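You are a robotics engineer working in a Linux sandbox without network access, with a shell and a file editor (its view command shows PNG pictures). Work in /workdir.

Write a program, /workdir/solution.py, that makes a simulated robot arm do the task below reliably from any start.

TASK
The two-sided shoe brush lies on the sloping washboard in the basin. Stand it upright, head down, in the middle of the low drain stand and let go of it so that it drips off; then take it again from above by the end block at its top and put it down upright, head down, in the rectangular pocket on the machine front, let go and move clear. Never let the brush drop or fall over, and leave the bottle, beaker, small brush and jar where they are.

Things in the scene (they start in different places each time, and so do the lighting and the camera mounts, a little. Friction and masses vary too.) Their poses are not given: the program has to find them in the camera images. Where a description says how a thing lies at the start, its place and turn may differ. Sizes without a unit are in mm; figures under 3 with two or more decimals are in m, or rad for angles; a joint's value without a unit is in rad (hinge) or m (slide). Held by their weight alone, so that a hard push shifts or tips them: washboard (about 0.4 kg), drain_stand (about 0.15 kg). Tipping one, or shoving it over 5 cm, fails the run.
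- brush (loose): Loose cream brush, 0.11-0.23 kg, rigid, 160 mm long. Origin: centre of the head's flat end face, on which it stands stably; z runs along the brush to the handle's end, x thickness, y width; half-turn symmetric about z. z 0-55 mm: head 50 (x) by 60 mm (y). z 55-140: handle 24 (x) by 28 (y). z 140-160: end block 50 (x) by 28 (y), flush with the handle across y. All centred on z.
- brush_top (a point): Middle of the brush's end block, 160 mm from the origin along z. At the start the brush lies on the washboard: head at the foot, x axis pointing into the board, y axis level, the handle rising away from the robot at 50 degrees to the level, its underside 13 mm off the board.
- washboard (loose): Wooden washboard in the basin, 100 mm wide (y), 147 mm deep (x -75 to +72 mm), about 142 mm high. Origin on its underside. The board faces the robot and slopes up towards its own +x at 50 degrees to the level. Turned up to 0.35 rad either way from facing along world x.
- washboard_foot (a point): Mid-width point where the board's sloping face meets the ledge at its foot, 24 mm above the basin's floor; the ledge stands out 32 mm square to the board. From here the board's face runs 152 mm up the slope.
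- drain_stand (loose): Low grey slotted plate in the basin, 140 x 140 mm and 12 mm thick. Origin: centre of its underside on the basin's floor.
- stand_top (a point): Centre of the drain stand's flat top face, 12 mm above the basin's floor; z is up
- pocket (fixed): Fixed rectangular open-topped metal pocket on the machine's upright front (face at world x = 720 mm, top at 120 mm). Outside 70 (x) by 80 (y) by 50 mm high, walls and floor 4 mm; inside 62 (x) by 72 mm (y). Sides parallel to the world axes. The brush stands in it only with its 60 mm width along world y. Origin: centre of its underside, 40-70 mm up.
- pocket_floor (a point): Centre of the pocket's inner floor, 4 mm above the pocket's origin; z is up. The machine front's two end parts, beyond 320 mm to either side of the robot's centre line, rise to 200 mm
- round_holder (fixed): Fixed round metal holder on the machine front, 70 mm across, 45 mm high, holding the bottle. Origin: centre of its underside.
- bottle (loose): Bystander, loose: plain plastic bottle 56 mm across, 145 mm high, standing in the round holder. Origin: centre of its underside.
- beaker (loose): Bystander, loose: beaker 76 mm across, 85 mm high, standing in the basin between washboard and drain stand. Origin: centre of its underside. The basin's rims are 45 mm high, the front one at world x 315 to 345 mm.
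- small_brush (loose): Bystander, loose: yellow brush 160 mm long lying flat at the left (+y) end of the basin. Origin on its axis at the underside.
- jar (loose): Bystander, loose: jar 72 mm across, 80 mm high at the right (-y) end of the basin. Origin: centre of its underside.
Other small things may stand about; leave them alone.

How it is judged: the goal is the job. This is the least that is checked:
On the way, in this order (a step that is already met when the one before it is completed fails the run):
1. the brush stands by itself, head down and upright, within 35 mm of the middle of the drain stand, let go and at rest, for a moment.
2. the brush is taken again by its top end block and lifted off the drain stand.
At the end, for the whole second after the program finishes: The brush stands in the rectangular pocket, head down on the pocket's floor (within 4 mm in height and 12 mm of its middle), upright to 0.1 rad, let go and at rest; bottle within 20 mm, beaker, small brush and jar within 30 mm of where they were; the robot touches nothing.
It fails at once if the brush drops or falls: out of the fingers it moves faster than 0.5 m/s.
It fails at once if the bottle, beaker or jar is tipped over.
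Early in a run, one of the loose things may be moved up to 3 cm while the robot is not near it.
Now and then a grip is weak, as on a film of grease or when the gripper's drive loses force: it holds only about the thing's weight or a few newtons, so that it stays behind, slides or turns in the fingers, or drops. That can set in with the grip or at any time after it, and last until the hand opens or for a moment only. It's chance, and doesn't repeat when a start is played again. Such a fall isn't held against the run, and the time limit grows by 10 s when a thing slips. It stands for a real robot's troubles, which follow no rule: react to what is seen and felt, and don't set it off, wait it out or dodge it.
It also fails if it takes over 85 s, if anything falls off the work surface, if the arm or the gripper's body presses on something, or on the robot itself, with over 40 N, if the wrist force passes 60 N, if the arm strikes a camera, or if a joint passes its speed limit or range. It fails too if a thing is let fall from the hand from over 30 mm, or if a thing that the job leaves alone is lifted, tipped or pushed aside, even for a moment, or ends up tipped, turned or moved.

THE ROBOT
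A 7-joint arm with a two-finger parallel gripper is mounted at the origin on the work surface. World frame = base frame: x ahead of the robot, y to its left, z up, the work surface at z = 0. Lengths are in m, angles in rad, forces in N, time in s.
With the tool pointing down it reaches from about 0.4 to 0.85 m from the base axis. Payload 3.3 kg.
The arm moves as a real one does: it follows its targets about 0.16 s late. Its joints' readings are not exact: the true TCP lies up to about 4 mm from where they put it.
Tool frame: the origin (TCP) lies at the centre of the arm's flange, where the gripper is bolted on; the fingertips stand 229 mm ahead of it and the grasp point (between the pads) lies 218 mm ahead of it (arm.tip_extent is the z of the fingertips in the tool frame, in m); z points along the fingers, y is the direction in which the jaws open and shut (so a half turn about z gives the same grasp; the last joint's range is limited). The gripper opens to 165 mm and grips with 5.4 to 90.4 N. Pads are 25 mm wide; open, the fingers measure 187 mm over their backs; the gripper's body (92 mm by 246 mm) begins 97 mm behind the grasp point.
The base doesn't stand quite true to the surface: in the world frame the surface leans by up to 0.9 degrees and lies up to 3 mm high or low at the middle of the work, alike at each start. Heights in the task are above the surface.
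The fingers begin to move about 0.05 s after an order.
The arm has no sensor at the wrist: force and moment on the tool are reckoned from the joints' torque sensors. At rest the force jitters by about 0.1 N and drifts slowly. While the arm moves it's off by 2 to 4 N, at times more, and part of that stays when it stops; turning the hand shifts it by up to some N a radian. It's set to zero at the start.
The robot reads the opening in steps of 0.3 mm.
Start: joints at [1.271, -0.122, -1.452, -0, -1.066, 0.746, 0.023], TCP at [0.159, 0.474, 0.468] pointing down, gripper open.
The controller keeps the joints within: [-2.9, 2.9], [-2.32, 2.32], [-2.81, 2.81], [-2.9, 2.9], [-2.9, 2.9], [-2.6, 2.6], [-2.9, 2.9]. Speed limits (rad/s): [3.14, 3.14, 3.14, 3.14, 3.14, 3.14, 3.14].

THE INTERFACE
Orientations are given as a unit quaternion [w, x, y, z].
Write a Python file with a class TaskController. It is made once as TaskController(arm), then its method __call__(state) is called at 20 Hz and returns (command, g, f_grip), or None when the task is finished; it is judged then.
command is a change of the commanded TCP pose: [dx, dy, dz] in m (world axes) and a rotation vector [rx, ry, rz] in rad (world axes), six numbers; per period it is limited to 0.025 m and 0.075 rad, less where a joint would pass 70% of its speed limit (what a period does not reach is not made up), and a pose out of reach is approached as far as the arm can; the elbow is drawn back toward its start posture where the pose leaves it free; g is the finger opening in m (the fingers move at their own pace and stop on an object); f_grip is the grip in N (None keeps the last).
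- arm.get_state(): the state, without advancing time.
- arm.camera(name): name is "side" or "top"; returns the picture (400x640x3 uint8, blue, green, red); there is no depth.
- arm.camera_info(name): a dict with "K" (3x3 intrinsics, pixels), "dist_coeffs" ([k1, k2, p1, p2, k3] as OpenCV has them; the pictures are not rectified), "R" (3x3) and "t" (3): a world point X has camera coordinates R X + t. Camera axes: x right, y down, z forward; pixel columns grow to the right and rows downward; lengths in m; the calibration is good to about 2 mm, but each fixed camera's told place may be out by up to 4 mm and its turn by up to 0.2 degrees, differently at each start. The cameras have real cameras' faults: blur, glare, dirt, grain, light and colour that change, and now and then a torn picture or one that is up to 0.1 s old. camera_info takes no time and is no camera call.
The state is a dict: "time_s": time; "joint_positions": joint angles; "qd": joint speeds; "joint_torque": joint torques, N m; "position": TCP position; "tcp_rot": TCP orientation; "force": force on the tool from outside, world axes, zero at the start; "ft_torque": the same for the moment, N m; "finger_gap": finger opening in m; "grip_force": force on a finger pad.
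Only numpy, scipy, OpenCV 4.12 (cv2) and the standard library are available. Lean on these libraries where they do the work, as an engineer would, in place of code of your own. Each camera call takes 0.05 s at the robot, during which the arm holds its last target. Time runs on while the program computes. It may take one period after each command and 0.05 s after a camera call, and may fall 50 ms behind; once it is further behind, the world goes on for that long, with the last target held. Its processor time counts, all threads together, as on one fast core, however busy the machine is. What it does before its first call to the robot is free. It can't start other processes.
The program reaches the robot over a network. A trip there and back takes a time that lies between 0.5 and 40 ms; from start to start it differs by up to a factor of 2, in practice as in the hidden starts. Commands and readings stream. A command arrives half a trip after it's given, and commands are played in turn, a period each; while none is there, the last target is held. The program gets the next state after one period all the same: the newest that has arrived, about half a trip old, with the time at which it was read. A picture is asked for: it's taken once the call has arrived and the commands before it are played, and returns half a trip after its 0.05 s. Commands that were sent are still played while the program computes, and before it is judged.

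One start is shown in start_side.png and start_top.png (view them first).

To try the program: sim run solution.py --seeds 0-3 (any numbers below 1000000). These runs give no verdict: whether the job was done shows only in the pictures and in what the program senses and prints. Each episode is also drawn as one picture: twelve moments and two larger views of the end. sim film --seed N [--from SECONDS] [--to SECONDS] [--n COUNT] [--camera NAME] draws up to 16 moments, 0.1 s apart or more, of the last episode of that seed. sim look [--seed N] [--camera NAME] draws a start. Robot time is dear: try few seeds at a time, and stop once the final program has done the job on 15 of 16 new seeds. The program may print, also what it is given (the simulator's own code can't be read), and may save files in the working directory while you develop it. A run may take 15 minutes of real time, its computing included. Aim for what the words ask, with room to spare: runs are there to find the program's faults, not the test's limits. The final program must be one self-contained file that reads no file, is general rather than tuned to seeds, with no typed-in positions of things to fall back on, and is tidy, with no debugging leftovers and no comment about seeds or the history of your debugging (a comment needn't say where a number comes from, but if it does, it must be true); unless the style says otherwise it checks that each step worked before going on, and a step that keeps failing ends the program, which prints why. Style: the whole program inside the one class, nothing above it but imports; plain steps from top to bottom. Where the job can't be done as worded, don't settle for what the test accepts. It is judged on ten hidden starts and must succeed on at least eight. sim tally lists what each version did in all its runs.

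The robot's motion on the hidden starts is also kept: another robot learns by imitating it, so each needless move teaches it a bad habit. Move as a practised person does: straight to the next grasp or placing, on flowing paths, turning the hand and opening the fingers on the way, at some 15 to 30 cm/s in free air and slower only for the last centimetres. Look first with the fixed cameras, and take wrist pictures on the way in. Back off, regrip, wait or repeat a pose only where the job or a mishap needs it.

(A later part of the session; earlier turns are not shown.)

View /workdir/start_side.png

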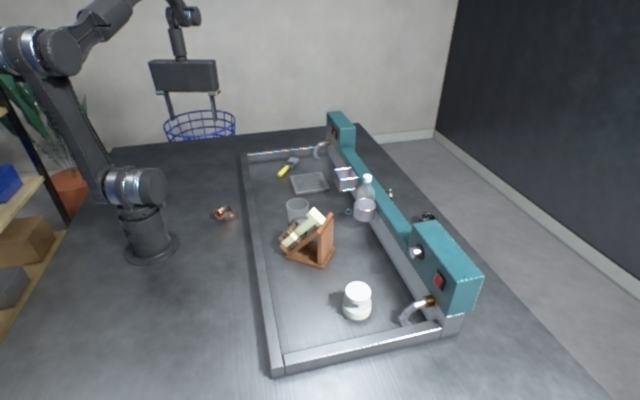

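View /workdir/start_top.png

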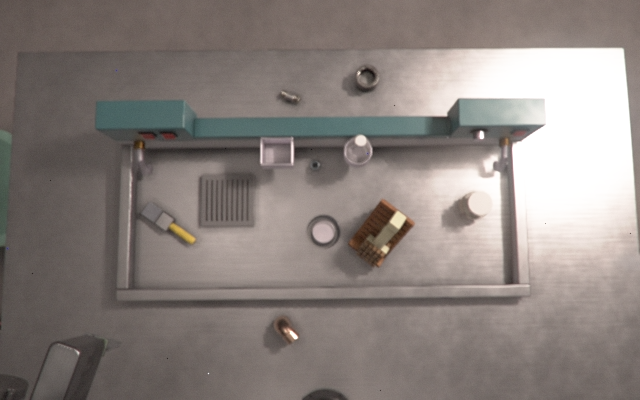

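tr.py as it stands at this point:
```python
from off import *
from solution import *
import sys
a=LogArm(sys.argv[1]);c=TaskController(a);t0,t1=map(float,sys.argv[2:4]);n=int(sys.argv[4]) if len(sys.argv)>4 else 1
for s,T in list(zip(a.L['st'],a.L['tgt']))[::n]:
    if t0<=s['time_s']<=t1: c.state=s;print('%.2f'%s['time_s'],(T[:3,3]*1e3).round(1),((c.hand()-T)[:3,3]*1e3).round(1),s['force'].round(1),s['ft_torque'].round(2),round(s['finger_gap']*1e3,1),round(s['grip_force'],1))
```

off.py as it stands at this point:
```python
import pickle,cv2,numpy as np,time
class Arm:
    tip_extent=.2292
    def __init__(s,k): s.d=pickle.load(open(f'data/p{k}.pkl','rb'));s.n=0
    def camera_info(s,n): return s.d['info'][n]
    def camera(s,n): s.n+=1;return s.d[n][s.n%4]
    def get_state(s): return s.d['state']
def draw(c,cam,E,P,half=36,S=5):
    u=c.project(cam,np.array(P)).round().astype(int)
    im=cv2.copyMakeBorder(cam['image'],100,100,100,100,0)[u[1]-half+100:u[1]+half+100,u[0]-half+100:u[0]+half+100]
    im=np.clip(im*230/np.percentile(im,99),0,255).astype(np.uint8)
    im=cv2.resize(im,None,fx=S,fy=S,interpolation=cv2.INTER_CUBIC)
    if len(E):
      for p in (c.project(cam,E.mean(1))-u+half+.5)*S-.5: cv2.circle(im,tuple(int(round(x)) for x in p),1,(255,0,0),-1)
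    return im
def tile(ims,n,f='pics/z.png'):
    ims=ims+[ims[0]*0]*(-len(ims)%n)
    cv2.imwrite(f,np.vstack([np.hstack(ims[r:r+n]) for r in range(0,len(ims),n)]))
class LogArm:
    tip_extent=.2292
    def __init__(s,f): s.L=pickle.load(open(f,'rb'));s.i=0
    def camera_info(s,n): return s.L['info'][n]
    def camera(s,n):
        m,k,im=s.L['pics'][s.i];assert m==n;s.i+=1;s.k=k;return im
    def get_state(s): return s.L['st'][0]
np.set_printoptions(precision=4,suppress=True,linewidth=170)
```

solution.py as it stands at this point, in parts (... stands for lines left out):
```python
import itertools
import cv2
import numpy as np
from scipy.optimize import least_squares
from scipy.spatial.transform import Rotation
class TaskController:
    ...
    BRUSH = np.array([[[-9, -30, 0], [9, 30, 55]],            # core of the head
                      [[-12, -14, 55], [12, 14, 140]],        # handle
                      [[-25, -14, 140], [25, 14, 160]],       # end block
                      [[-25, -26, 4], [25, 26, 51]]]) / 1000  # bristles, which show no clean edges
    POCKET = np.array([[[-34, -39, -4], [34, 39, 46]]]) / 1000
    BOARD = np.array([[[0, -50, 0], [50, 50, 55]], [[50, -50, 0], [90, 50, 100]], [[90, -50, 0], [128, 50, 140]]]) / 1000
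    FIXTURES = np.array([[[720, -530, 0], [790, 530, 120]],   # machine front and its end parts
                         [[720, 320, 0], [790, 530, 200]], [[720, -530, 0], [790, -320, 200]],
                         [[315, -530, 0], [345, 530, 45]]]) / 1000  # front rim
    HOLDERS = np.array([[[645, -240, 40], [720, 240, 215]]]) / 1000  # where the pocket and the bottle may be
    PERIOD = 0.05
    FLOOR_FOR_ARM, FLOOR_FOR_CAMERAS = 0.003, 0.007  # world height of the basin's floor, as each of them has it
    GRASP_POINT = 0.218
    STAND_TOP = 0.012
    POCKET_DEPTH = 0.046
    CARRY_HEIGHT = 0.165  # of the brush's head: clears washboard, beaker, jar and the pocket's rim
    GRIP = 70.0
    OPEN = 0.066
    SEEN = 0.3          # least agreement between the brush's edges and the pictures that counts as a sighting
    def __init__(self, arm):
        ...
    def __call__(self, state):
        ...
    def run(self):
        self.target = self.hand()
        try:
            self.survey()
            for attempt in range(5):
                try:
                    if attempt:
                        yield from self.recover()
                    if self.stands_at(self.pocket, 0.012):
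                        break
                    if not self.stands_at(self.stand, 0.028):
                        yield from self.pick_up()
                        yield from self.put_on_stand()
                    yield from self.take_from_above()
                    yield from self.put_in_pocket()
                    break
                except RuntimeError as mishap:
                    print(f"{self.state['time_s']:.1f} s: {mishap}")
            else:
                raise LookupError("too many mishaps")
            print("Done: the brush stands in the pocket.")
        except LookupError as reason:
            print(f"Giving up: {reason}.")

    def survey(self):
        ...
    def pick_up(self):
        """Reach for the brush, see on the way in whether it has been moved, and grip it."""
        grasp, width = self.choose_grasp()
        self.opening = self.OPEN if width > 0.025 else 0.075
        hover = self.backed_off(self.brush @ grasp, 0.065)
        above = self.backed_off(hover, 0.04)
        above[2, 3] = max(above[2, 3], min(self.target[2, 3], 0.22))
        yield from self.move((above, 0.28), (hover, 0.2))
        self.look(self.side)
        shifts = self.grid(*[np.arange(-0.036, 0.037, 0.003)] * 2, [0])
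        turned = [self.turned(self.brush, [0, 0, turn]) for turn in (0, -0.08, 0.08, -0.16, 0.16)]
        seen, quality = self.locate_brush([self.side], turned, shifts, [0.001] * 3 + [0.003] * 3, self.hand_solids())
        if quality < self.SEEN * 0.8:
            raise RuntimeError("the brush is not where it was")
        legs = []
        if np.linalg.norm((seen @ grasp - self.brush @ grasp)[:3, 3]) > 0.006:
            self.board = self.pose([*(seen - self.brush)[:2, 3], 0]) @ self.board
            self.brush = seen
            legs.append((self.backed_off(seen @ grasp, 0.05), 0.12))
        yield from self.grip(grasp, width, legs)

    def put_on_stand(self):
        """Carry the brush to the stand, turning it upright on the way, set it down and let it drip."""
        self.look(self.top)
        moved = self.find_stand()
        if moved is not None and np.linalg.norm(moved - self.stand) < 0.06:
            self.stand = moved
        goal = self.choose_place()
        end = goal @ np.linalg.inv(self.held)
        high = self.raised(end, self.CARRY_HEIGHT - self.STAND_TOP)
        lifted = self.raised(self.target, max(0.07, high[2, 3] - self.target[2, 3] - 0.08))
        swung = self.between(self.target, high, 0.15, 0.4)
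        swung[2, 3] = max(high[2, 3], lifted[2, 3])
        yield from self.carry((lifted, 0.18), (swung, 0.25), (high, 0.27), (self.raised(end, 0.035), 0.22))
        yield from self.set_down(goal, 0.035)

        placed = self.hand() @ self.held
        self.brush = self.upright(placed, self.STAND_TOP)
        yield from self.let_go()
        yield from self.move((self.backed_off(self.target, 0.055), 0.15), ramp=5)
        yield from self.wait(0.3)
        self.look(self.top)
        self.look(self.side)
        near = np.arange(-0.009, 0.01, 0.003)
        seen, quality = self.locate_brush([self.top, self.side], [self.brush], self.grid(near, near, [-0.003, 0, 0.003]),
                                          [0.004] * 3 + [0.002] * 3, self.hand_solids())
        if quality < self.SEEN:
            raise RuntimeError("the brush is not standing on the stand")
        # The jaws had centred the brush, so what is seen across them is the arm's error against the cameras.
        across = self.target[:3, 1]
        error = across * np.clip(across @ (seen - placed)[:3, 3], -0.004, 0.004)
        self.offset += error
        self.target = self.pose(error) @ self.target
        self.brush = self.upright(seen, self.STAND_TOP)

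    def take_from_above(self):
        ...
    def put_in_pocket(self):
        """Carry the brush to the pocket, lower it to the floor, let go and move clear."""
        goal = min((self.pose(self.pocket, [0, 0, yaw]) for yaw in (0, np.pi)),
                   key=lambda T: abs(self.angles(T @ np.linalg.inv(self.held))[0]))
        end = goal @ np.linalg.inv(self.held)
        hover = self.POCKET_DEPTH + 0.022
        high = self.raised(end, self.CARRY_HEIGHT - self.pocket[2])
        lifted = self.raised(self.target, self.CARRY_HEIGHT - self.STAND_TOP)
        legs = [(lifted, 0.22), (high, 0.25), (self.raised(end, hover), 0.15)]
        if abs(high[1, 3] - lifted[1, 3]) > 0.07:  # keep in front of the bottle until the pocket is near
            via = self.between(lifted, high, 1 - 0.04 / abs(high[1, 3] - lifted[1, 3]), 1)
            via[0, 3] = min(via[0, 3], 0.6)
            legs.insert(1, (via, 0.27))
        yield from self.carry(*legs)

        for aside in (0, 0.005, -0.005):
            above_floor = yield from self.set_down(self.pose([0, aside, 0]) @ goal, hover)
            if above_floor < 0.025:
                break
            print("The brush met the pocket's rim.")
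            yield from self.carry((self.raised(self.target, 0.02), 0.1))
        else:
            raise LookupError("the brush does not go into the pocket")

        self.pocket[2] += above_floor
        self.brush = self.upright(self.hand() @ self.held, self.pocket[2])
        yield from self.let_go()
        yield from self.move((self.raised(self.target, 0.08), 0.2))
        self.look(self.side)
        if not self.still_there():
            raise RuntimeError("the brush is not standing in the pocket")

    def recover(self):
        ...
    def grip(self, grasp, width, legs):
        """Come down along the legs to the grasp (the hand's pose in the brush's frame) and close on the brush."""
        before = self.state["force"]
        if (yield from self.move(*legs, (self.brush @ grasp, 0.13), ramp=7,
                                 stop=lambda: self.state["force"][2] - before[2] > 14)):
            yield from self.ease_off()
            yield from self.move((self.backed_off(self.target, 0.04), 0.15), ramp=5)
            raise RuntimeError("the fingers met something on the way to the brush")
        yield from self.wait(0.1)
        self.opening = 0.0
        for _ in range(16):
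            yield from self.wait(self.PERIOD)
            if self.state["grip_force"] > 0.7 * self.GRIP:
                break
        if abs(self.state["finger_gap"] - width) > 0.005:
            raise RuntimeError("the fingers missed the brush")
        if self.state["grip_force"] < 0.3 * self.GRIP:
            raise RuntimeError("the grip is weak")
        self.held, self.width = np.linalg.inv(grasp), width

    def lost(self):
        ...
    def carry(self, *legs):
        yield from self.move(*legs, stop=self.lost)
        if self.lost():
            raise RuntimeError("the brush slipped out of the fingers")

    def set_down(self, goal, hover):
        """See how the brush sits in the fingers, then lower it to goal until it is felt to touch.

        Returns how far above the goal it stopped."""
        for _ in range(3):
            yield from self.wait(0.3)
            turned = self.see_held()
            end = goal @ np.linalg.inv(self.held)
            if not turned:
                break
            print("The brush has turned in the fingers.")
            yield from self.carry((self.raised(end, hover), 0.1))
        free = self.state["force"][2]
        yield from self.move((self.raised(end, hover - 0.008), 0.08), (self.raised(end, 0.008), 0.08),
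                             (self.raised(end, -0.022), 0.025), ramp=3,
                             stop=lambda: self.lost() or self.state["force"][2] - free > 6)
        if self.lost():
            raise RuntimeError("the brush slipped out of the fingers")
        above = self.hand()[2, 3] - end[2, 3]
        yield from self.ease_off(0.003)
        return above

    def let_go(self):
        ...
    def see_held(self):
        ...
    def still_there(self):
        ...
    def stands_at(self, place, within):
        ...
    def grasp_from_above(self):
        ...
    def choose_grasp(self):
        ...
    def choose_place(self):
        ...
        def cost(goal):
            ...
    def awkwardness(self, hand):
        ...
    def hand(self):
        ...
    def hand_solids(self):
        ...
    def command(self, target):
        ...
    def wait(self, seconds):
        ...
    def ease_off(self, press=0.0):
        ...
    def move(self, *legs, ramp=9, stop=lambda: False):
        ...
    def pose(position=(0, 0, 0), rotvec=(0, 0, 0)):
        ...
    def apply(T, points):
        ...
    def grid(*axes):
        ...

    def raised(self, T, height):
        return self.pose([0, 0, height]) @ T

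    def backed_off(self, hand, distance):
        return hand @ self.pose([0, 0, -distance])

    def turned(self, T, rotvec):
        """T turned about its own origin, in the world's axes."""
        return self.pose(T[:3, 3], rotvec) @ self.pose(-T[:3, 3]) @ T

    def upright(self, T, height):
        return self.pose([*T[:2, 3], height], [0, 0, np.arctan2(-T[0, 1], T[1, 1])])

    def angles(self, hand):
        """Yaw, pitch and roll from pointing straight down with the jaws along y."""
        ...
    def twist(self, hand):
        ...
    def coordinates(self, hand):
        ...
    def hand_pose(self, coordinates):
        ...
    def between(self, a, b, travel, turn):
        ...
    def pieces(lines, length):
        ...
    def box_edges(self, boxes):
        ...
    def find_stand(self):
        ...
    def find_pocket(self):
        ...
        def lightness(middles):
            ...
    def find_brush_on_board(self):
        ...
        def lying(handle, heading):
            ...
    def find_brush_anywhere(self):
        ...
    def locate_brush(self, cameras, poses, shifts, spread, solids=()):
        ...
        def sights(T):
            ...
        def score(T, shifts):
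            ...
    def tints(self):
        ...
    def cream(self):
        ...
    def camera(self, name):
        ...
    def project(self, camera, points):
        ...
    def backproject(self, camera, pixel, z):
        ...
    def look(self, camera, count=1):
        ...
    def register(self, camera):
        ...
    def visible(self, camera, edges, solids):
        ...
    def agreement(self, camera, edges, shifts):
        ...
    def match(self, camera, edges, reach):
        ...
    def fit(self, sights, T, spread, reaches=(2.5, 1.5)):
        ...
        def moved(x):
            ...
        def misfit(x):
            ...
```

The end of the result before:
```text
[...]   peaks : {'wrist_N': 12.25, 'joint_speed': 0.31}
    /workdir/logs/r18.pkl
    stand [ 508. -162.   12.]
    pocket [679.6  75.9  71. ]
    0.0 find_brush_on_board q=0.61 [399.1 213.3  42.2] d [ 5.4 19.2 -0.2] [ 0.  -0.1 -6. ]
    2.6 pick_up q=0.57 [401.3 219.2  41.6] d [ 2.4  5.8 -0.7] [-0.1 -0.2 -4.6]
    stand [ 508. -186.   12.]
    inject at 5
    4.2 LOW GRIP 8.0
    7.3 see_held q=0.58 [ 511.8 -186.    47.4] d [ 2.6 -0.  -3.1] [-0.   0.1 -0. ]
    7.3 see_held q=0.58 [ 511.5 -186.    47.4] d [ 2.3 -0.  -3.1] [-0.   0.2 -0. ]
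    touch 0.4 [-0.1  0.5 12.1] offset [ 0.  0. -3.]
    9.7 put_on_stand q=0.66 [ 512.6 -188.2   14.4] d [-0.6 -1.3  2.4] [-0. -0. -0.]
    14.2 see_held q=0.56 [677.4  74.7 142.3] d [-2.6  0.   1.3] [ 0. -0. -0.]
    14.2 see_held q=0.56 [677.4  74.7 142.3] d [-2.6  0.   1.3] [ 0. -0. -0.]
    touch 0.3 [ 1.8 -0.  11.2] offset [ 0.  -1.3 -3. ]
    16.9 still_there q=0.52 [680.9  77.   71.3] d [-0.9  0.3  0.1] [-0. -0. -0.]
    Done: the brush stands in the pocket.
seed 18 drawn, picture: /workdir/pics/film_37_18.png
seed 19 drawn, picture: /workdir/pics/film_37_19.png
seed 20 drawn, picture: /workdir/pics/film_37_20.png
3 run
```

```bash
cd /workdir; mk(){ (cat solution.py logw.py inj.py; echo "MODE,WHICH,WHEN,LEN=$1") > dev.py; }
f(){ grep -v -e printed -e see_held -e '    stand' -e '    pocket'| sed 's/(forces.*limit)//'; }
mk "'drop',1,(1,4),12"; sim run dev.py --seeds 21-21 | f;  mk "'drop',2,(1,3),10"; sim run dev.py --seeds 22-22 | f; mk "'drop',2,(8,40),6"; sim run dev.py --seeds 23-26 | f
```

```text
seed 21: ran (28.87 s, 0.12 s of it while the program computed)
  peaks : {'wrist_N': 10.4, 'joint_speed': 0.31}
    /workdir/logs/r21.pkl
    0.0 find_brush_on_board q=0.60 [525.1 245.8  43.9] d [ 32.3 -55.6   1.5] [ 1.3  0.5 41.3]
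    2.9 pick_up q=0.48 [531.7 232.1  45.8] d [  6.6 -13.6   1.9] [0.  0.1 9.1]
    inject at 1
    5.0 s: the brush slipped out of the fingers
    5.8 still_there q=0.47 [525.  243.5  44.7] d [-0.1 -2.2  0.8] [ 0. -0. -0.]
    6.6 pick_up q=0.48 [531.4 232.4  45.9] d [  6.4 -11.2   1.2] [0.1 0.1 9.1]
    8.2 LOW GRIP 13.6
    8.6 s: the brush slipped out of the fingers
    9.3 still_there q=0.47 [525.4 238.9  46.4] d [ 0.4 -4.6  1.7] [ 0. -0. -0.]
    10.1 pick_up q=0.48 [531.9 225.7  48.8] d [  6.5 -13.2   2.4] [0.1 0.1 9.1]
    touch -0.2 [-1.1  0.6 10. ] offset [ 0.  0. -3.]
    17.7 put_on_stand q=0.65 [ 497.1 -206.6   12.9] d [-1.1  1.   0.9] [-0.  -0.1 -0. ]
    19.7 LOW GRIP 6.4
    19.8 s: the brush slipped out of the fingers
    20.5 still_there q=0.61 [ 497.5 -206.4   12.3] d [0.4 0.2 0.3] [-0. -0. -0.]
    touch -2.3 [-0.5 -1.5 10.4] offset [-0.  1. -3.]
    27.5 still_there q=0.52 [681.8  81.3  63.1] d [-0.6  0.5  0.4] [-0. -0. -0.]
    Done: the brush stands in the pocket.
seed 21 drawn, picture: /workdir/pics/film_38_21.png
1 run
seed 22: ran (21.97 s)
  peaks : {'wrist_N': 11.23, 'joint_speed': 0.28}
    /workdir/logs/r22.pkl
    0.0 find_brush_on_board q=0.58 [507.2 222.8  40.6] d [  2.8 -10.7  -1.8] [-2.1 -0.3 13.6]
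    2.8 pick_up q=0.49 [507.  222.8  41. ] d [-0.1 -0.   0.3] [-0. -0.  0.]
    touch -2.2 [-0.1  1.8 11.7] offset [ 0.  0. -3.]
    10.6 put_on_stand q=0.53 [ 500.5 -335.6   12.7] d [-1.4 -2.   0.7] [ 0.  0. -0.]
    inject at 2
    13.0 s: the brush slipped out of the fingers
    13.7 still_there q=0.48 [ 500.5 -335.2   12.3] d [0.  0.4 0.3] [ 0. -0. -0.]
    touch -1.1 [-2.8  1.8  8.9] offset [ 0. -2. -3.]
    20.6 still_there q=0.45 [ 682.7 -151.8   69.5] d [-1.   0.  -0.4] [-0. -0. -0.]
    Done: the brush stands in the pocket.
seed 22 drawn, picture: /workdir/pics/film_39_22.png
1 run
seed 23: ran (36.58 s, 0.88 s of it while the program computed)
  peaks : {'wrist_N': 15.13, 'joint_speed': 0.31}
    /workdir/logs/r23.pkl
    0.0 find_brush_on_board q=0.56 [ 456.2 -234.4   40.1] d [13.   1.5 -2.3] [ -1.1  -0.1 -29.8]
    4.2 pick_up q=0.49 [ 455.7 -234.1   40.5] d [-0.1  0.  -0.1] [-0. -0.  0.]
    touch 1.5 [-3.3 -4.1 10. ] offset [ 0.  0. -3.]
    11.5 put_on_stand q=0.60 [512.8 195.   13.8] d [-1.4 -0.1  1.8] [ 0. -0. -0.]
    inject at 35
    15.4 s: the brush slipped out of the fingers
    16.1 still_there q=0.04 [512.8 185.5   9.9] d [-0.  -9.4 -2.1] [ 0. -0. -0.]
    18.2 find_brush_anywhere q=0.59 [592.4 -33.1   1.6] d [-102.5    2.5  -74.4] [-125.1    7.9  121.5]
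    18.2 find_brush_anywhere q=0.59 [592.1 -32.9   1.6] d [-0.3  0.2  0. ] [0.1 0.1 0.4]
    21.8 pick_up q=0.59 [592.3 -32.9   1.6] d [ 0.1  0.1 -0. ] [ 0.  0. -0.]
    touch 1.1 [-5.9 -0.2 14.3] offset [ 0.  -0.1 -3. ]
    28.2 put_on_stand q=0.52 [510.2 190.8  14.9] d [-3.9 -3.8  2.9] [-0.  -0.1 -0. ]
    touch 2.8 [-2.6 -3.8  9.2] offset [ 0.  -3.9 -3. ]
    35.2 still_there q=0.45 [ 682.5 -118.4   58.7] d [-2.   0.2 -0.1] [-0. -0.  0.]
    Done: the brush stands in the pocket.
seed 24: ran (42.22 s, 1.82 s of it while the program computed)
  peaks : {'wrist_N': 8.88, 'joint_speed': 0.69}
    /workdir/logs/r24.pkl
    0.0 find_brush_on_board q=0.57 [400.5 264.   41.3] d [ 2.7  4.2 -1.1] [-0.4 -0.  11.5]
    2.6 pick_up q=0.52 [400.9 266.4  40.5] d [ 0.4  2.4 -0.9] [-0.  0. -0.]
    touch -1.6 [-1.   1.   7.2] offset [ 0.  0. -3.]
    9.9 put_on_stand q=0.65 [ 452.  -147.2   12.5] d [-1.5 -0.7  0.5] [ 0.  -0.1 -0. ]
    inject at 16
    12.8 s: the brush slipped out of the fingers
    13.6 still_there q=0.04 [ 451.4 -139.    10.7] d [-0.6  8.2 -1.3] [-0. -0.  0.]
    15.5 find_brush_anywhere q=0.56 [ 454.2 -231.6   38.5] d [-88.6 114.8 -37.5] [-66.5 -72.6  58.5]
    15.5 find_brush_anywhere q=0.56 [ 453.9 -231.6   39.1] d [-0.3  0.   0.6] [0.2 0.2 0.2]
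    20.8 pick_up q=0.46 [ 453.8 -236.7   40. ] d [-0.1 -5.2  0.8] [ 0. -0.  0.]
    touch -2.2 [-1.7  0.3  6.9] offset [ 0.  -0.7 -3. ]
    29.9 put_on_stand q=0.50 [ 448.5 -133.9   11.1] d [-1.1 -3.4 -0.9] [ 0.  -0.1 -0. ]
    touch -3.1 [-2.3  0.3  9. ] offset [ 1.2 -2.8 -3. ]
    40.8 still_there q=0.53 [682.3 172.2  64. ] d [ 0.2 -0.3 -0.9] [ 0. -0. -0.]
    Done: the brush stands in the pocket.
seed 25: ran (41.1 s, 1.04 s of it while the program computed)
  peaks : {'wrist_N': 11.77, 'joint_speed': 0.7}
    /workdir/logs/r26.pkl
    0.0 find_brush_on_board q=0.56 [ 473.3 -287.2   43.5] d [ 1.4 -7.7  1.1] [-0.2  0.   9.5]
    4.2 pick_up q=0.50 [ 473.4 -287.3   43.2] d [ 0.  -0.  -0.2] [-0.  0.  0.]
    touch 1.8 [-1.9 -0.6  7.7] offset [ 0.  0. -3.]
    11.0 put_on_stand q=0.55 [484.   61.3  15.6] d [-0.8  0.8  3.6] [ 0.  0. -0.]
    inject at 11
    13.7 s: the brush slipped out of the fingers
    14.4 still_there q=0.07 [474.4  64.5  12.5] d [-9.5  3.2  0.5] [-0. -0.  0.]
    16.4 find_brush_anywhere q=0.51 [455.  186.2  74.6] d [-168.3  -99.2   -1.4] [ -70.3   89.3 -105.8]
    16.4 find_brush_anywhere q=0.51 [453.6 185.2  66.5] d [-1.4 -0.9 -8.1] [ 2.5 -1.5 -0.3]
    20.1 pick_up q=0.33 [454.  184.9  66.2] d [ 0.4 -0.3 -0.4] [ 0. -0.  0.]
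    touch 6.0 [-0.9  1.7  7. ] offset [-0.   0.8 -3. ]
    28.7 put_on_stand q=0.51 [483.   58.   14.4] d [1.7 0.3 2.4] [-0. -0.  0.]
    touch -2.0 [-3.4 -1.1 12.9] offset [ 0.6  1.8 -3. ]
    39.7 still_there q=0.51 [679.8  89.6  62.6] d [-0.7 -0.   0.6] [-0.  0. -0.]
    Done: the brush stands in the pocket.
seed 26: ran (34.13 s, 14.28 s of it while the program computed)
  peaks : {'wrist_N': 10.59, 'joint_speed': 0.35}
    /workdir/logs/r25.pkl
    0.0 find_brush_on_board q=0.50 [ 423.4 -292.5   42. ] d [  2.5 -20.   -0.4] [-0.9 -0.1 12. ]
    4.1 pick_up q=0.38 [ 423.9 -293.3   42.1] d [ 0.4 -0.8  0.1] [-0. -0.  0.]
    touch 2.6 [-4.  -1.1 10.4] offset [ 0.  0. -3.]
    11.3 put_on_stand q=0.54 [614.4 147.7  13.5] d [-0.6  0.8  1.5] [-0. -0.  0.]
    inject at 31
    15.0 s: the brush slipped out of the fingers
    15.7 still_there q=0.03 [617.9 156.5  12. ] d [ 3.5  8.9 -0. ] [-0. -0.  0.]
    17.8 find_brush_anywhere q=0.25 [ 572.9 -135.2  -31.4] d [ -54.5   43.7 -107.4] [-10.4  45.5  33.9]
    17.8 find_brush_anywhere q=0.24 [ 571.9 -134.3  -31.6] d [-1.1  1.  -0.2] [0.5 0.4 0.2]
    17.8 find_brush_anywhere q=0.24 [674.7 164.    8.5] d [-45.   12.2 -67.5] [-5.5 46.8 10.7]
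    17.8 find_brush_anywhere q=0.23 [678.2 164.2   7.3] d [ 3.5  0.2 -1.3] [ 0.1 -1.4 -0.2]
    17.8 find_brush_anywhere q=0.26 [ 611.  -115.5  -58.6] d [ -69.6   27.  -134.6] [-21.7  45.7  38.3]
    17.8 find_brush_anywhere q=0.24 [ 610.9 -112.4  -57.9] d [-0.1  3.1  0.7] [ 0.7 -0.8  1.4]
    17.8 find_brush_anywhere q=0.33 [ 571.9 -165.4  -32.5] d [ -60.6   10.8 -108.5] [-99.8  19.   60.4]
    17.8 find_brush_anywhere q=0.33 [ 569.4 -168.2  -31.4] d [-2.5 -2.8  1.1] [-2.8  0.7  1.9]
    17.8 find_brush_anywhere q=0.32 [ 586.6 -120.2  124.3] d [-34.8  60.2  48.3] [-97.6  -8.5  47.5]
    17.8 find_brush_anywhere q=0.32 [ 585.4 -122.1  124.3] d [-1.2 -1.9 -0. ] [-1.8  0.1  0.4]
    17.8 find_brush_anywhere q=0.24 [703.2 172.3   0.9] d [-16.5  20.6 -75.1] [-1.8 26.  13.2]
    17.8 find_brush_anywhere q=0.25 [701.7 172.5   0.3] d [-1.4  0.2 -0.6] [-0.3  0.7  0.4]
    17.8 find_brush_anywhere q=0.26 [ 525.  -125.4   42. ] d [-51.9  81.9 -34. ] [-99.6   1.5  75.3]
    17.8 find_brush_anywhere q=0.26 [ 526.7 -124.6   43.8] d [1.7 0.8 1.8] [-0.1 -1.4  0.7]
    17.8 find_brush_anywhere q=0.33 [ 588.9 -119.8  123.7] d [-3.9 47.3 47.7] [-98.4  -8.3  46.9]
    17.8 find_brush_anywhere q=0.32 [ 586.  -122.5  124.6] d [-2.9 -2.7  0.8] [-1.7  0.1  0.3]
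    Giving up: the brush is nowhere to be seen.
seed 23 drawn, picture: /workdir/pics/film_43_23.png
seed 24 drawn, picture: /workdir/pics/film_43_24.png
seed 25 drawn, picture: /workdir/pics/film_43_25.png
seed 26 drawn, picture: /workdir/pics/film_43_26.png
4 run
```

```bash
cd /workdir; python3 tr.py logs/r21.pkl 7.2 8.7 1; echo; python3 tr.py logs/r21.pkl 18.9 19.9 1; cat > v6.py <<'E'
from off import *
L=pickle.load(open('logs/r25.pkl','rb'));P=L['pics']
tile([cv2.resize(P[-4][2][90:310,230:550],None,fx=2.5,fy=2.5,interpolation=cv2.INTER_CUBIC),cv2.resize(P[-1][2][110:330,200:520],None,fx=2.5,fy=2.5,interpolation=cv2.INTER_CUBIC)],2)
E
python3 v6.py
```

View /workdir/pics/z.png

```text
7.23 [593.3 300.3 159.3] [ 5.4  4.2 26. ] [1.1 1.  0.7] [ 0.19 -0.27  0.13] 65.9 0.0
7.28 [592.7 299.7 155.4] [ 4.9  4.1 23.9] [ 2.1 -0.4 -1.6] [ 0.22  0.23 -0.19] 65.9 0.0
7.33 [592.3 299.4 153. ] [ 4.2  3.7 20.2] [ 2.   0.1 -0.3] [ 0.2  -0.08 -0.01] 65.9 0.0
7.38 [592.1 299.3 151.9] [ 3.3  3.1 15.5] [ 3.  -1.7 -0.7] [ 0.27  0.04 -0.34] 65.9 0.0
7.43 [592.1 299.2 151.7] [ 2.1  2.7 10.7] [ 1.4  0.7 -1.2] [ 0.16 -0.03  0.09] 65.9 0.0
7.48 [592.1 299.2 151.7] [1.2 2.2 6.8] [ 1.6 -1.5  0.6] [ 0.37 -0.41 -0.34] 65.9 0.0
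7.53 [592.1 299.2 151.7] [0.6 1.9 4.2] [ 1.  -1.3  0.7] [ 0.33 -0.43 -0.26] 65.9 0.0
7.58 [592.1 299.2 151.7] [0.3 1.8 2.6] [1.8 0.  0.9] [ 0.25 -0.41 -0.05] 65.9 0.0
7.63 [592.1 299.2 151.7] [0.2 1.7 1.9] [1.1 0.  1. ] [ 0.24 -0.4  -0.01] 65.9 0.0
7.68 [592.1 299.2 151.7] [0.2 1.7 1.6] [1.7 0.3 0.8] [ 0.2  -0.3   0.02] 65.9 0.0
7.73 [592.1 299.2 151.7] [0.2 1.7 1.5] [1.3 0.3 1.3] [ 0.22 -0.41  0.02] 62.8 0.0
7.78 [592.1 299.2 151.7] [0.2 1.8 1.4] [1.7 0.5 1.7] [ 0.2  -0.4   0.04] 53.6 0.0
7.83 [592.1 299.2 151.7] [0.2 1.7 1.4] [1.9 0.8 1.5] [ 0.2  -0.38  0.09] 41.6 0.0
7.88 [592.1 299.2 151.7] [0.2 1.8 1.4] [1.3 1.6 1. ] [ 0.32 -0.28  0.04] 28.6 0.1
7.93 [592.1 299.2 151.9] [0.2 1.7 1.2] [ 1.5  0.9 -0.1] [ 0.16 -0.17  0.11] 27.7 69.9
8.06 [592.1 299.2 152.7] [0.2 1.7 0.3] [1.3 1.2 0.5] [ 0.27 -0.04  0.02] 27.7 69.9
8.11 [592.1 299.2 154.7] [ 0.1  1.6 -1.7] [0.6 1.  1.4] [ 0.25 -0.22  0.04] 27.7 29.5
8.16 [592.1 299.2 158.3] [ 0.1  1.6 -5.3] [0.6 1.4 0. ] [ 0.32 -0.28  0.11] 28.0 14.8
8.21 [592.1 299.2 163.7] [  0.1   1.6 -10.7] [0.7 1.7 0.6] [ 0.34 -0.33  0.15] 28.0 13.6
8.26 [592.1 299.2 170.7] [ -0.1   1.5 -17.6] [ 1.9  1.4 -1.6] [ 0.25 -0.27  0.13] 28.0 13.5
8.31 [592.1 299.2 178.9] [ -1.    0.9 -24.4] [-0.2 -0.1 -2.4] [ 0.15 -0.29  0.07] 28.0 13.5
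8.36 [592.1 299.2 187.7] [ -1.4   0.4 -30.1] [ 1.5 -1.9 -2.8] [ 0.26 -0.07 -0.29] 28.0 13.5
8.41 [592.  299.  196.7] [ -1.2   0.6 -34.3] [-0.1 -1.4 -3.3] [ 0.28 -0.11 -0.25] 28.0 13.5
8.46 [591.8 298.2 205.7] [ -0.8   1.7 -36.8] [ 1.9 -0.8 -1.2] [ 0.28 -0.27 -0.14] 28.0 13.5
8.51 [591.4 296.2 214.7] [ -0.    3.9 -37.9] [ 2.6  1.  -2.5] [0.12 0.17 0.16] 27.7 13.5
8.56 [590.7 292.6 223.7] [  1.    7.7 -38.3] [ 1.6 -0.2 -2.2] [ 0.25  0.04 -0.11] 27.1 13.3
8.61 [590.7 292.6 223.7] [  1.4   7.6 -29.3] [ 2.1 -0.2 -1.4] [ 0.27  0.14 -0.19] 11.1 0.0
8.66 [590.7 292.6 223.7] [  1.3   7.1 -20.1] [ 3.6  0.9 -0.8] [0.17 0.04 0.05] 4.0 0.0

18.92 [ 497.1 -206.6  164. ] [ 1.   1.8 11.3] [ 1.3 -1.5  0.4] [ 0.08  0.05 -0.07] 65.9 0.0
18.97 [ 497.1 -206.6  164. ] [0.6 1.3 8.1] [ 1.1 -0.8  0.3] [ 0.01 -0.03 -0.05] 65.9 0.0
19.02 [ 497.1 -206.6  164. ] [0.6 0.9 5.8] [ 2.6 -0.6 -0.8] [0.08 0.31 0.16] 65.9 0.0
19.07 [ 497.1 -206.6  164. ] [0.6 0.4 4.3] [ 1.5 -0.3 -0.1] [0.03 0.18 0.12] 65.9 0.0
19.12 [ 497.1 -206.6  164. ] [0.5 0.1 3.4] [ 2.   0.3 -0.8] [0.07 0.32 0.23] 65.9 0.0
19.17 [ 497.1 -206.6  164. ] [ 0.5 -0.2  2.8] [ 1.9  0.2 -0.7] [0.07 0.34 0.23] 62.8 0.0
19.22 [ 497.1 -206.6  164. ] [ 0.5 -0.5  2.5] [ 1.8  0.6 -0.4] [-0.02  0.26  0.27] 53.6 0.0
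19.27 [ 497.1 -206.6  164. ] [ 0.4 -0.7  2.2] [ 2.  -0.3 -0.3] [0.08 0.32 0.19] 41.6 0.0
19.32 [ 497.1 -206.6  164. ] [ 0.3 -0.9  2. ] [2.3 1.  0.3] [0.24 0.17 0.12] 28.6 0.0
19.37 [ 497.1 -206.6  164.2] [ 0.3 -1.   1.7] [1.8 0.3 1.4] [0.07 0.27 0.2 ] 27.7 70.0
19.42 [ 497.1 -206.6  165.2] [ 0.4 -1.   0.8] [1.9 0.5 2.2] [-0.07  0.25  0.27] 27.7 70.0
19.47 [ 497.1 -206.6  167.6] [ 0.4 -0.9 -1.7] [2.1 0.4 2.9] [-0.08  0.32  0.27] 27.7 70.0
19.52 [ 497.1 -206.6  172. ] [ 0.4 -0.9 -6.1] [2.9 0.1 0.8] [-0.02  0.13  0.26] 27.7 52.4
19.57 [ 497.1 -206.6  178.6] [  0.4  -0.8 -12.8] [2.3 0.3 1.1] [0.05 0.25 0.22] 28.0 10.2
19.62 [ 497.1 -206.6  187.2] [  0.4  -0.8 -21.3] [ 2.6 -1.6 -1.5] [0.08 0.23 0.07] 28.0 6.7
19.67 [ 497.1 -206.6  197.2] [  0.1  -0.8 -29.6] [ 2.8 -1.5 -1.9] [0.06 0.27 0.11] 28.0 6.4
19.72 [ 497.1 -206.6  208. ] [ -0.4  -0.8 -36.5] [ 1.6  1.1 -0.8] [-0.26  0.01  0.34] 28.0 6.3
19.77 [ 497.1 -206.6  219. ] [ -0.9  -0.8 -41.7] [ 1.6 -0.  -0.6] [0.01 0.11 0.15] 28.0 6.3
19.82 [ 497.1 -206.6  219. ] [ -0.8  -1.  -34.2] [ 1.2  0.1 -2.3] [0.11 0.29 0.14] 17.2 0.0
19.87 [ 497.1 -206.6  219. ] [ -0.3  -1.3 -24.9] [ 1.2 -1.  -1.2] [ 0.2   0.25 -0.04] 6.2 0.0
```

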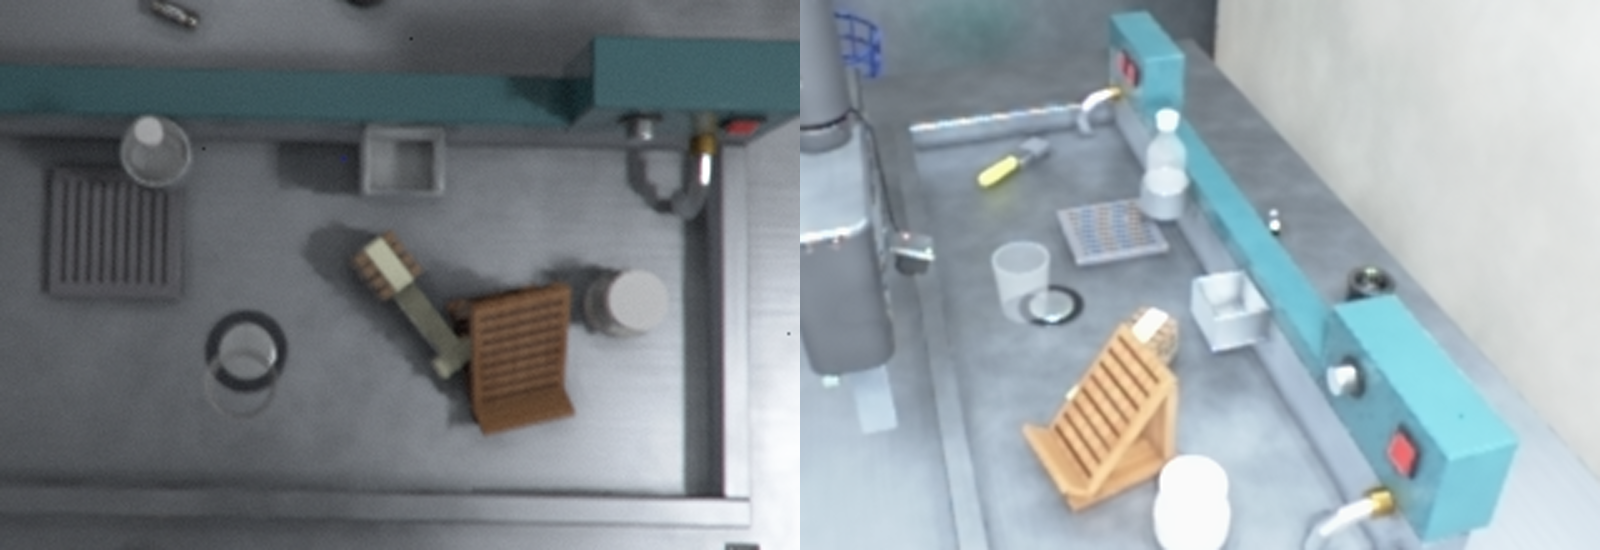

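```bash
cd /workdir; python3 - <<'E'
s=open('solution.py').read()
def rep(a,b):
    global s
    assert s.count(a)==1,a
    s=s.replace(a,b)
s=s.replace("LookupError","SystemExit")
rep('''a step that
    did not work raises RuntimeError.''','''a step that
    did not work raises RuntimeError if it is worth another try, and SystemExit if it is not.''')
rep('''        turned = [self.turned(self.brush, [0, 0, turn]) for turn in (0, -0.08, 0.08, -0.16, 0.16)]
''','')
rep("[self.side], turned, shifts","[self.side], [self.brush], shifts")
rep('''    def turned(self, T, rotvec):
        """T turned about its own origin, in the world's axes."""
        return self.pose(T[:3, 3], rotvec) @ self.pose(-T[:3, 3]) @ T
''','''    def before_holders(self, hand):
        """The hand drawn back, if need be, so that the brush passes in front of the pocket and the bottle."""
        return self.pose([min(0.6 - hand[0, 3], 0), 0, 0]) @ hand
''')
rep("high = self.raised(end, self.CARRY_HEIGHT - self.STAND_TOP)","high = self.before_holders(self.raised(end, self.CARRY_HEIGHT - self.STAND_TOP))")
rep("swung = self.between(self.target, high, 0.15, 0.4)","swung = self.before_holders(self.between(self.target, high, 0.15, 0.4))")
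rep('''        legs = [(lifted, 0.22), (high, 0.25), (self.raised(end, hover), 0.15)]
        if abs(high[1, 3] - lifted[1, 3]) > 0.07:  # keep in front of the bottle until the pocket is near
            via = self.between(lifted, high, 1 - 0.04 / abs(high[1, 3] - lifted[1, 3]), 1)
            via[0, 3] = min(via[0, 3], 0.6)
            legs.insert(1, (via, 0.27))
        yield from self.carry(*legs)
''','''        legs = [(lifted, 0.22)]
        sideways = abs(high[1, 3] - lifted[1, 3])
        if sideways > 0.07:  # the bottle may be on the way
            near = self.between(lifted, high, 1 - 0.04 / sideways, 1)
            legs = [(self.before_holders(lifted), 0.22), (self.before_holders(near), 0.27)]
        yield from self.carry(*legs, (high, 0.25), (self.raised(end, hover), 0.15))
''')
rep('''        yield from self.move(*legs, stop=self.lost)
        if self.lost():
            raise RuntimeError("the brush slipped out of the fingers")
''','''        """Move with the brush in hand. If the grip fades while it is still just over its place, put it back."""
        def can_put_back():
            away = (self.hand() - self.taken_at)[:3, 3]
            return np.hypot(*away[:2]) < 0.015 and (away[2] < 0.03 or self.brush[2, 2] > 0.99)

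        stopped = yield from self.move(*legs, stop=lambda: self.lost() or self.weak() and can_put_back())
        if stopped and not self.lost():
            yield from self.ease_off()
            free = self.state["force"][2]
            if (yield from self.move((self.taken_at, 0.08), ramp=3, stop=lambda: self.lost() or self.state["force"][2] - free > 8)):
                yield from self.ease_off()
            yield from self.wait(0.2)
            raise RuntimeError("the grip went weak")
        if self.lost():
            raise RuntimeError("the brush slipped out of the fingers")
''')
rep('''        if self.state["grip_force"] < 0.3 * self.GRIP:
            raise RuntimeError("the grip is weak")
        self.held, self.width = np.linalg.inv(grasp), width
''','''        if self.weak():
            raise RuntimeError("the grip is weak")
        self.held, self.width, self.taken_at = np.linalg.inv(grasp), width, self.target

    def weak(self):
        return self.state["grip_force"] < 0.5 * self.GRIP
''')
rep('''        Returns how far above the goal it stopped."""
''','''        Returns how far above the goal it stopped."""
        self.brush = goal
''')
open('solution.py','w').write(s)
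E
mk(){ (cat solution.py logw.py inj.py; echo "MODE,WHICH,WHEN,LEN=$1") > dev.py; }
f(){ grep -v -e printed -e '    stand' -e '    pocket'| sed 's/(forces.*limit)//'| uniq -w 18; }
mk "'weak',1,(3,6),12"; sim run dev.py --seeds 27-27 | f;  mk "'weak',2,(8,11),20"; sim run dev.py --seeds 28-28 | f
```

```text
seed 27: ran (23.49 s)
  peaks : {'wrist_N': 10.26, 'joint_speed': 0.32}
    /workdir/logs/r27.pkl
    0.0 find_brush_on_board q=0.60 [465.1 273.5  39.5] d [ 8.5 17.8 -2.9] [ -2.9  -0.3 -14.5]
    2.7 pick_up q=0.55 [466.7 279.7  39.6] d [ 2.2  6.  -0.6] [-0.  0. -0.]
    inject at 4
    4.4 LOW GRIP 5.3
    4.8 s: the grip went weak
    5.3 still_there q=0.44 [468.9 288.7  39.3] d [ 2.2  9.1 -0.3] [-0. -0. -0.]
    6.4 pick_up q=0.55 [467.4 288.8  37.9] d [-1.4  0.  -1.4] [-0. -0. -0.]
    11.8 see_held q=0.50 [ 583.5 -317.8   46.9] d [-1.7 -0.  -3.2] [ 0.  -0.1  0. ]
    touch 0.7 [-3.4  0.6 10.2] offset [ 0.  0. -3.]
    14.1 put_on_stand q=0.48 [ 586.4 -324.1   13.8] d [-2.  -5.1  1.8] [ 0.  0. -0.]
    19.3 see_held q=0.56 [678.4 107.5 130.5] d [-2.3  0.   2.2] [-0.  -0.1  0. ]
    touch -1.3 [-5.  -2.  10.7] offset [ 0. -4. -3.]
    22.1 still_there q=0.51 [681.7 106.8  58.5] d [-0.8 -2.2  0.9] [-0. -0. -0.]
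    Done: the brush stands in the pocket.
seed 27 drawn, picture: /workdir/pics/film_44_27.png
1 run
seed 28: ran (21.27 s)
  peaks : {'wrist_N': 10.38, 'joint_speed': 0.31}
    /workdir/logs/r28.pkl
    0.0 find_brush_on_board q=0.60 [ 410.8 -133.6   41.1] d [ 3.1 -7.7 -1.3] [-1.1 -0.4 -0.9]
    3.6 pick_up q=0.50 [ 410.3 -133.4   41.6] d [0.  0.2 0.1] [-0. -0. -0.]
    8.2 see_held q=0.50 [540.3 255.6  50.1] d [ 0.9 -0.   0.1] [ 0.  0. -0.]
    touch 1.4 [-5.6 -1.1  6.3] offset [ 0.  0. -3.]
    10.5 put_on_stand q=0.62 [539.9 257.4  14.5] d [-1.   0.2  2.5] [ 0. -0. -0.]
    inject at 9
    12.5 LOW GRIP 33.7
    13.0 s: the grip went weak
    13.5 still_there q=0.43 [539.3 263.   11.7] d [-0.6  5.7 -0.3] [ 0. -0. -0.]
    17.1 see_held q=0.55 [678.6 193.2 125.7] d [-1.5 -0.  -0.7] [ 0.  -0.1  0. ]
    touch -2.2 [-2.6 -1.5 10.6] offset [-0.   0.2 -3. ]
    19.9 still_there q=0.52 [681.4 193.1  54.8] d [-0.4 -0.1 -1. ] [-0. -0. -0.]
    Done: the brush stands in the pocket.
seed 28 drawn, picture: /workdir/pics/film_45_28.png
1 run
```

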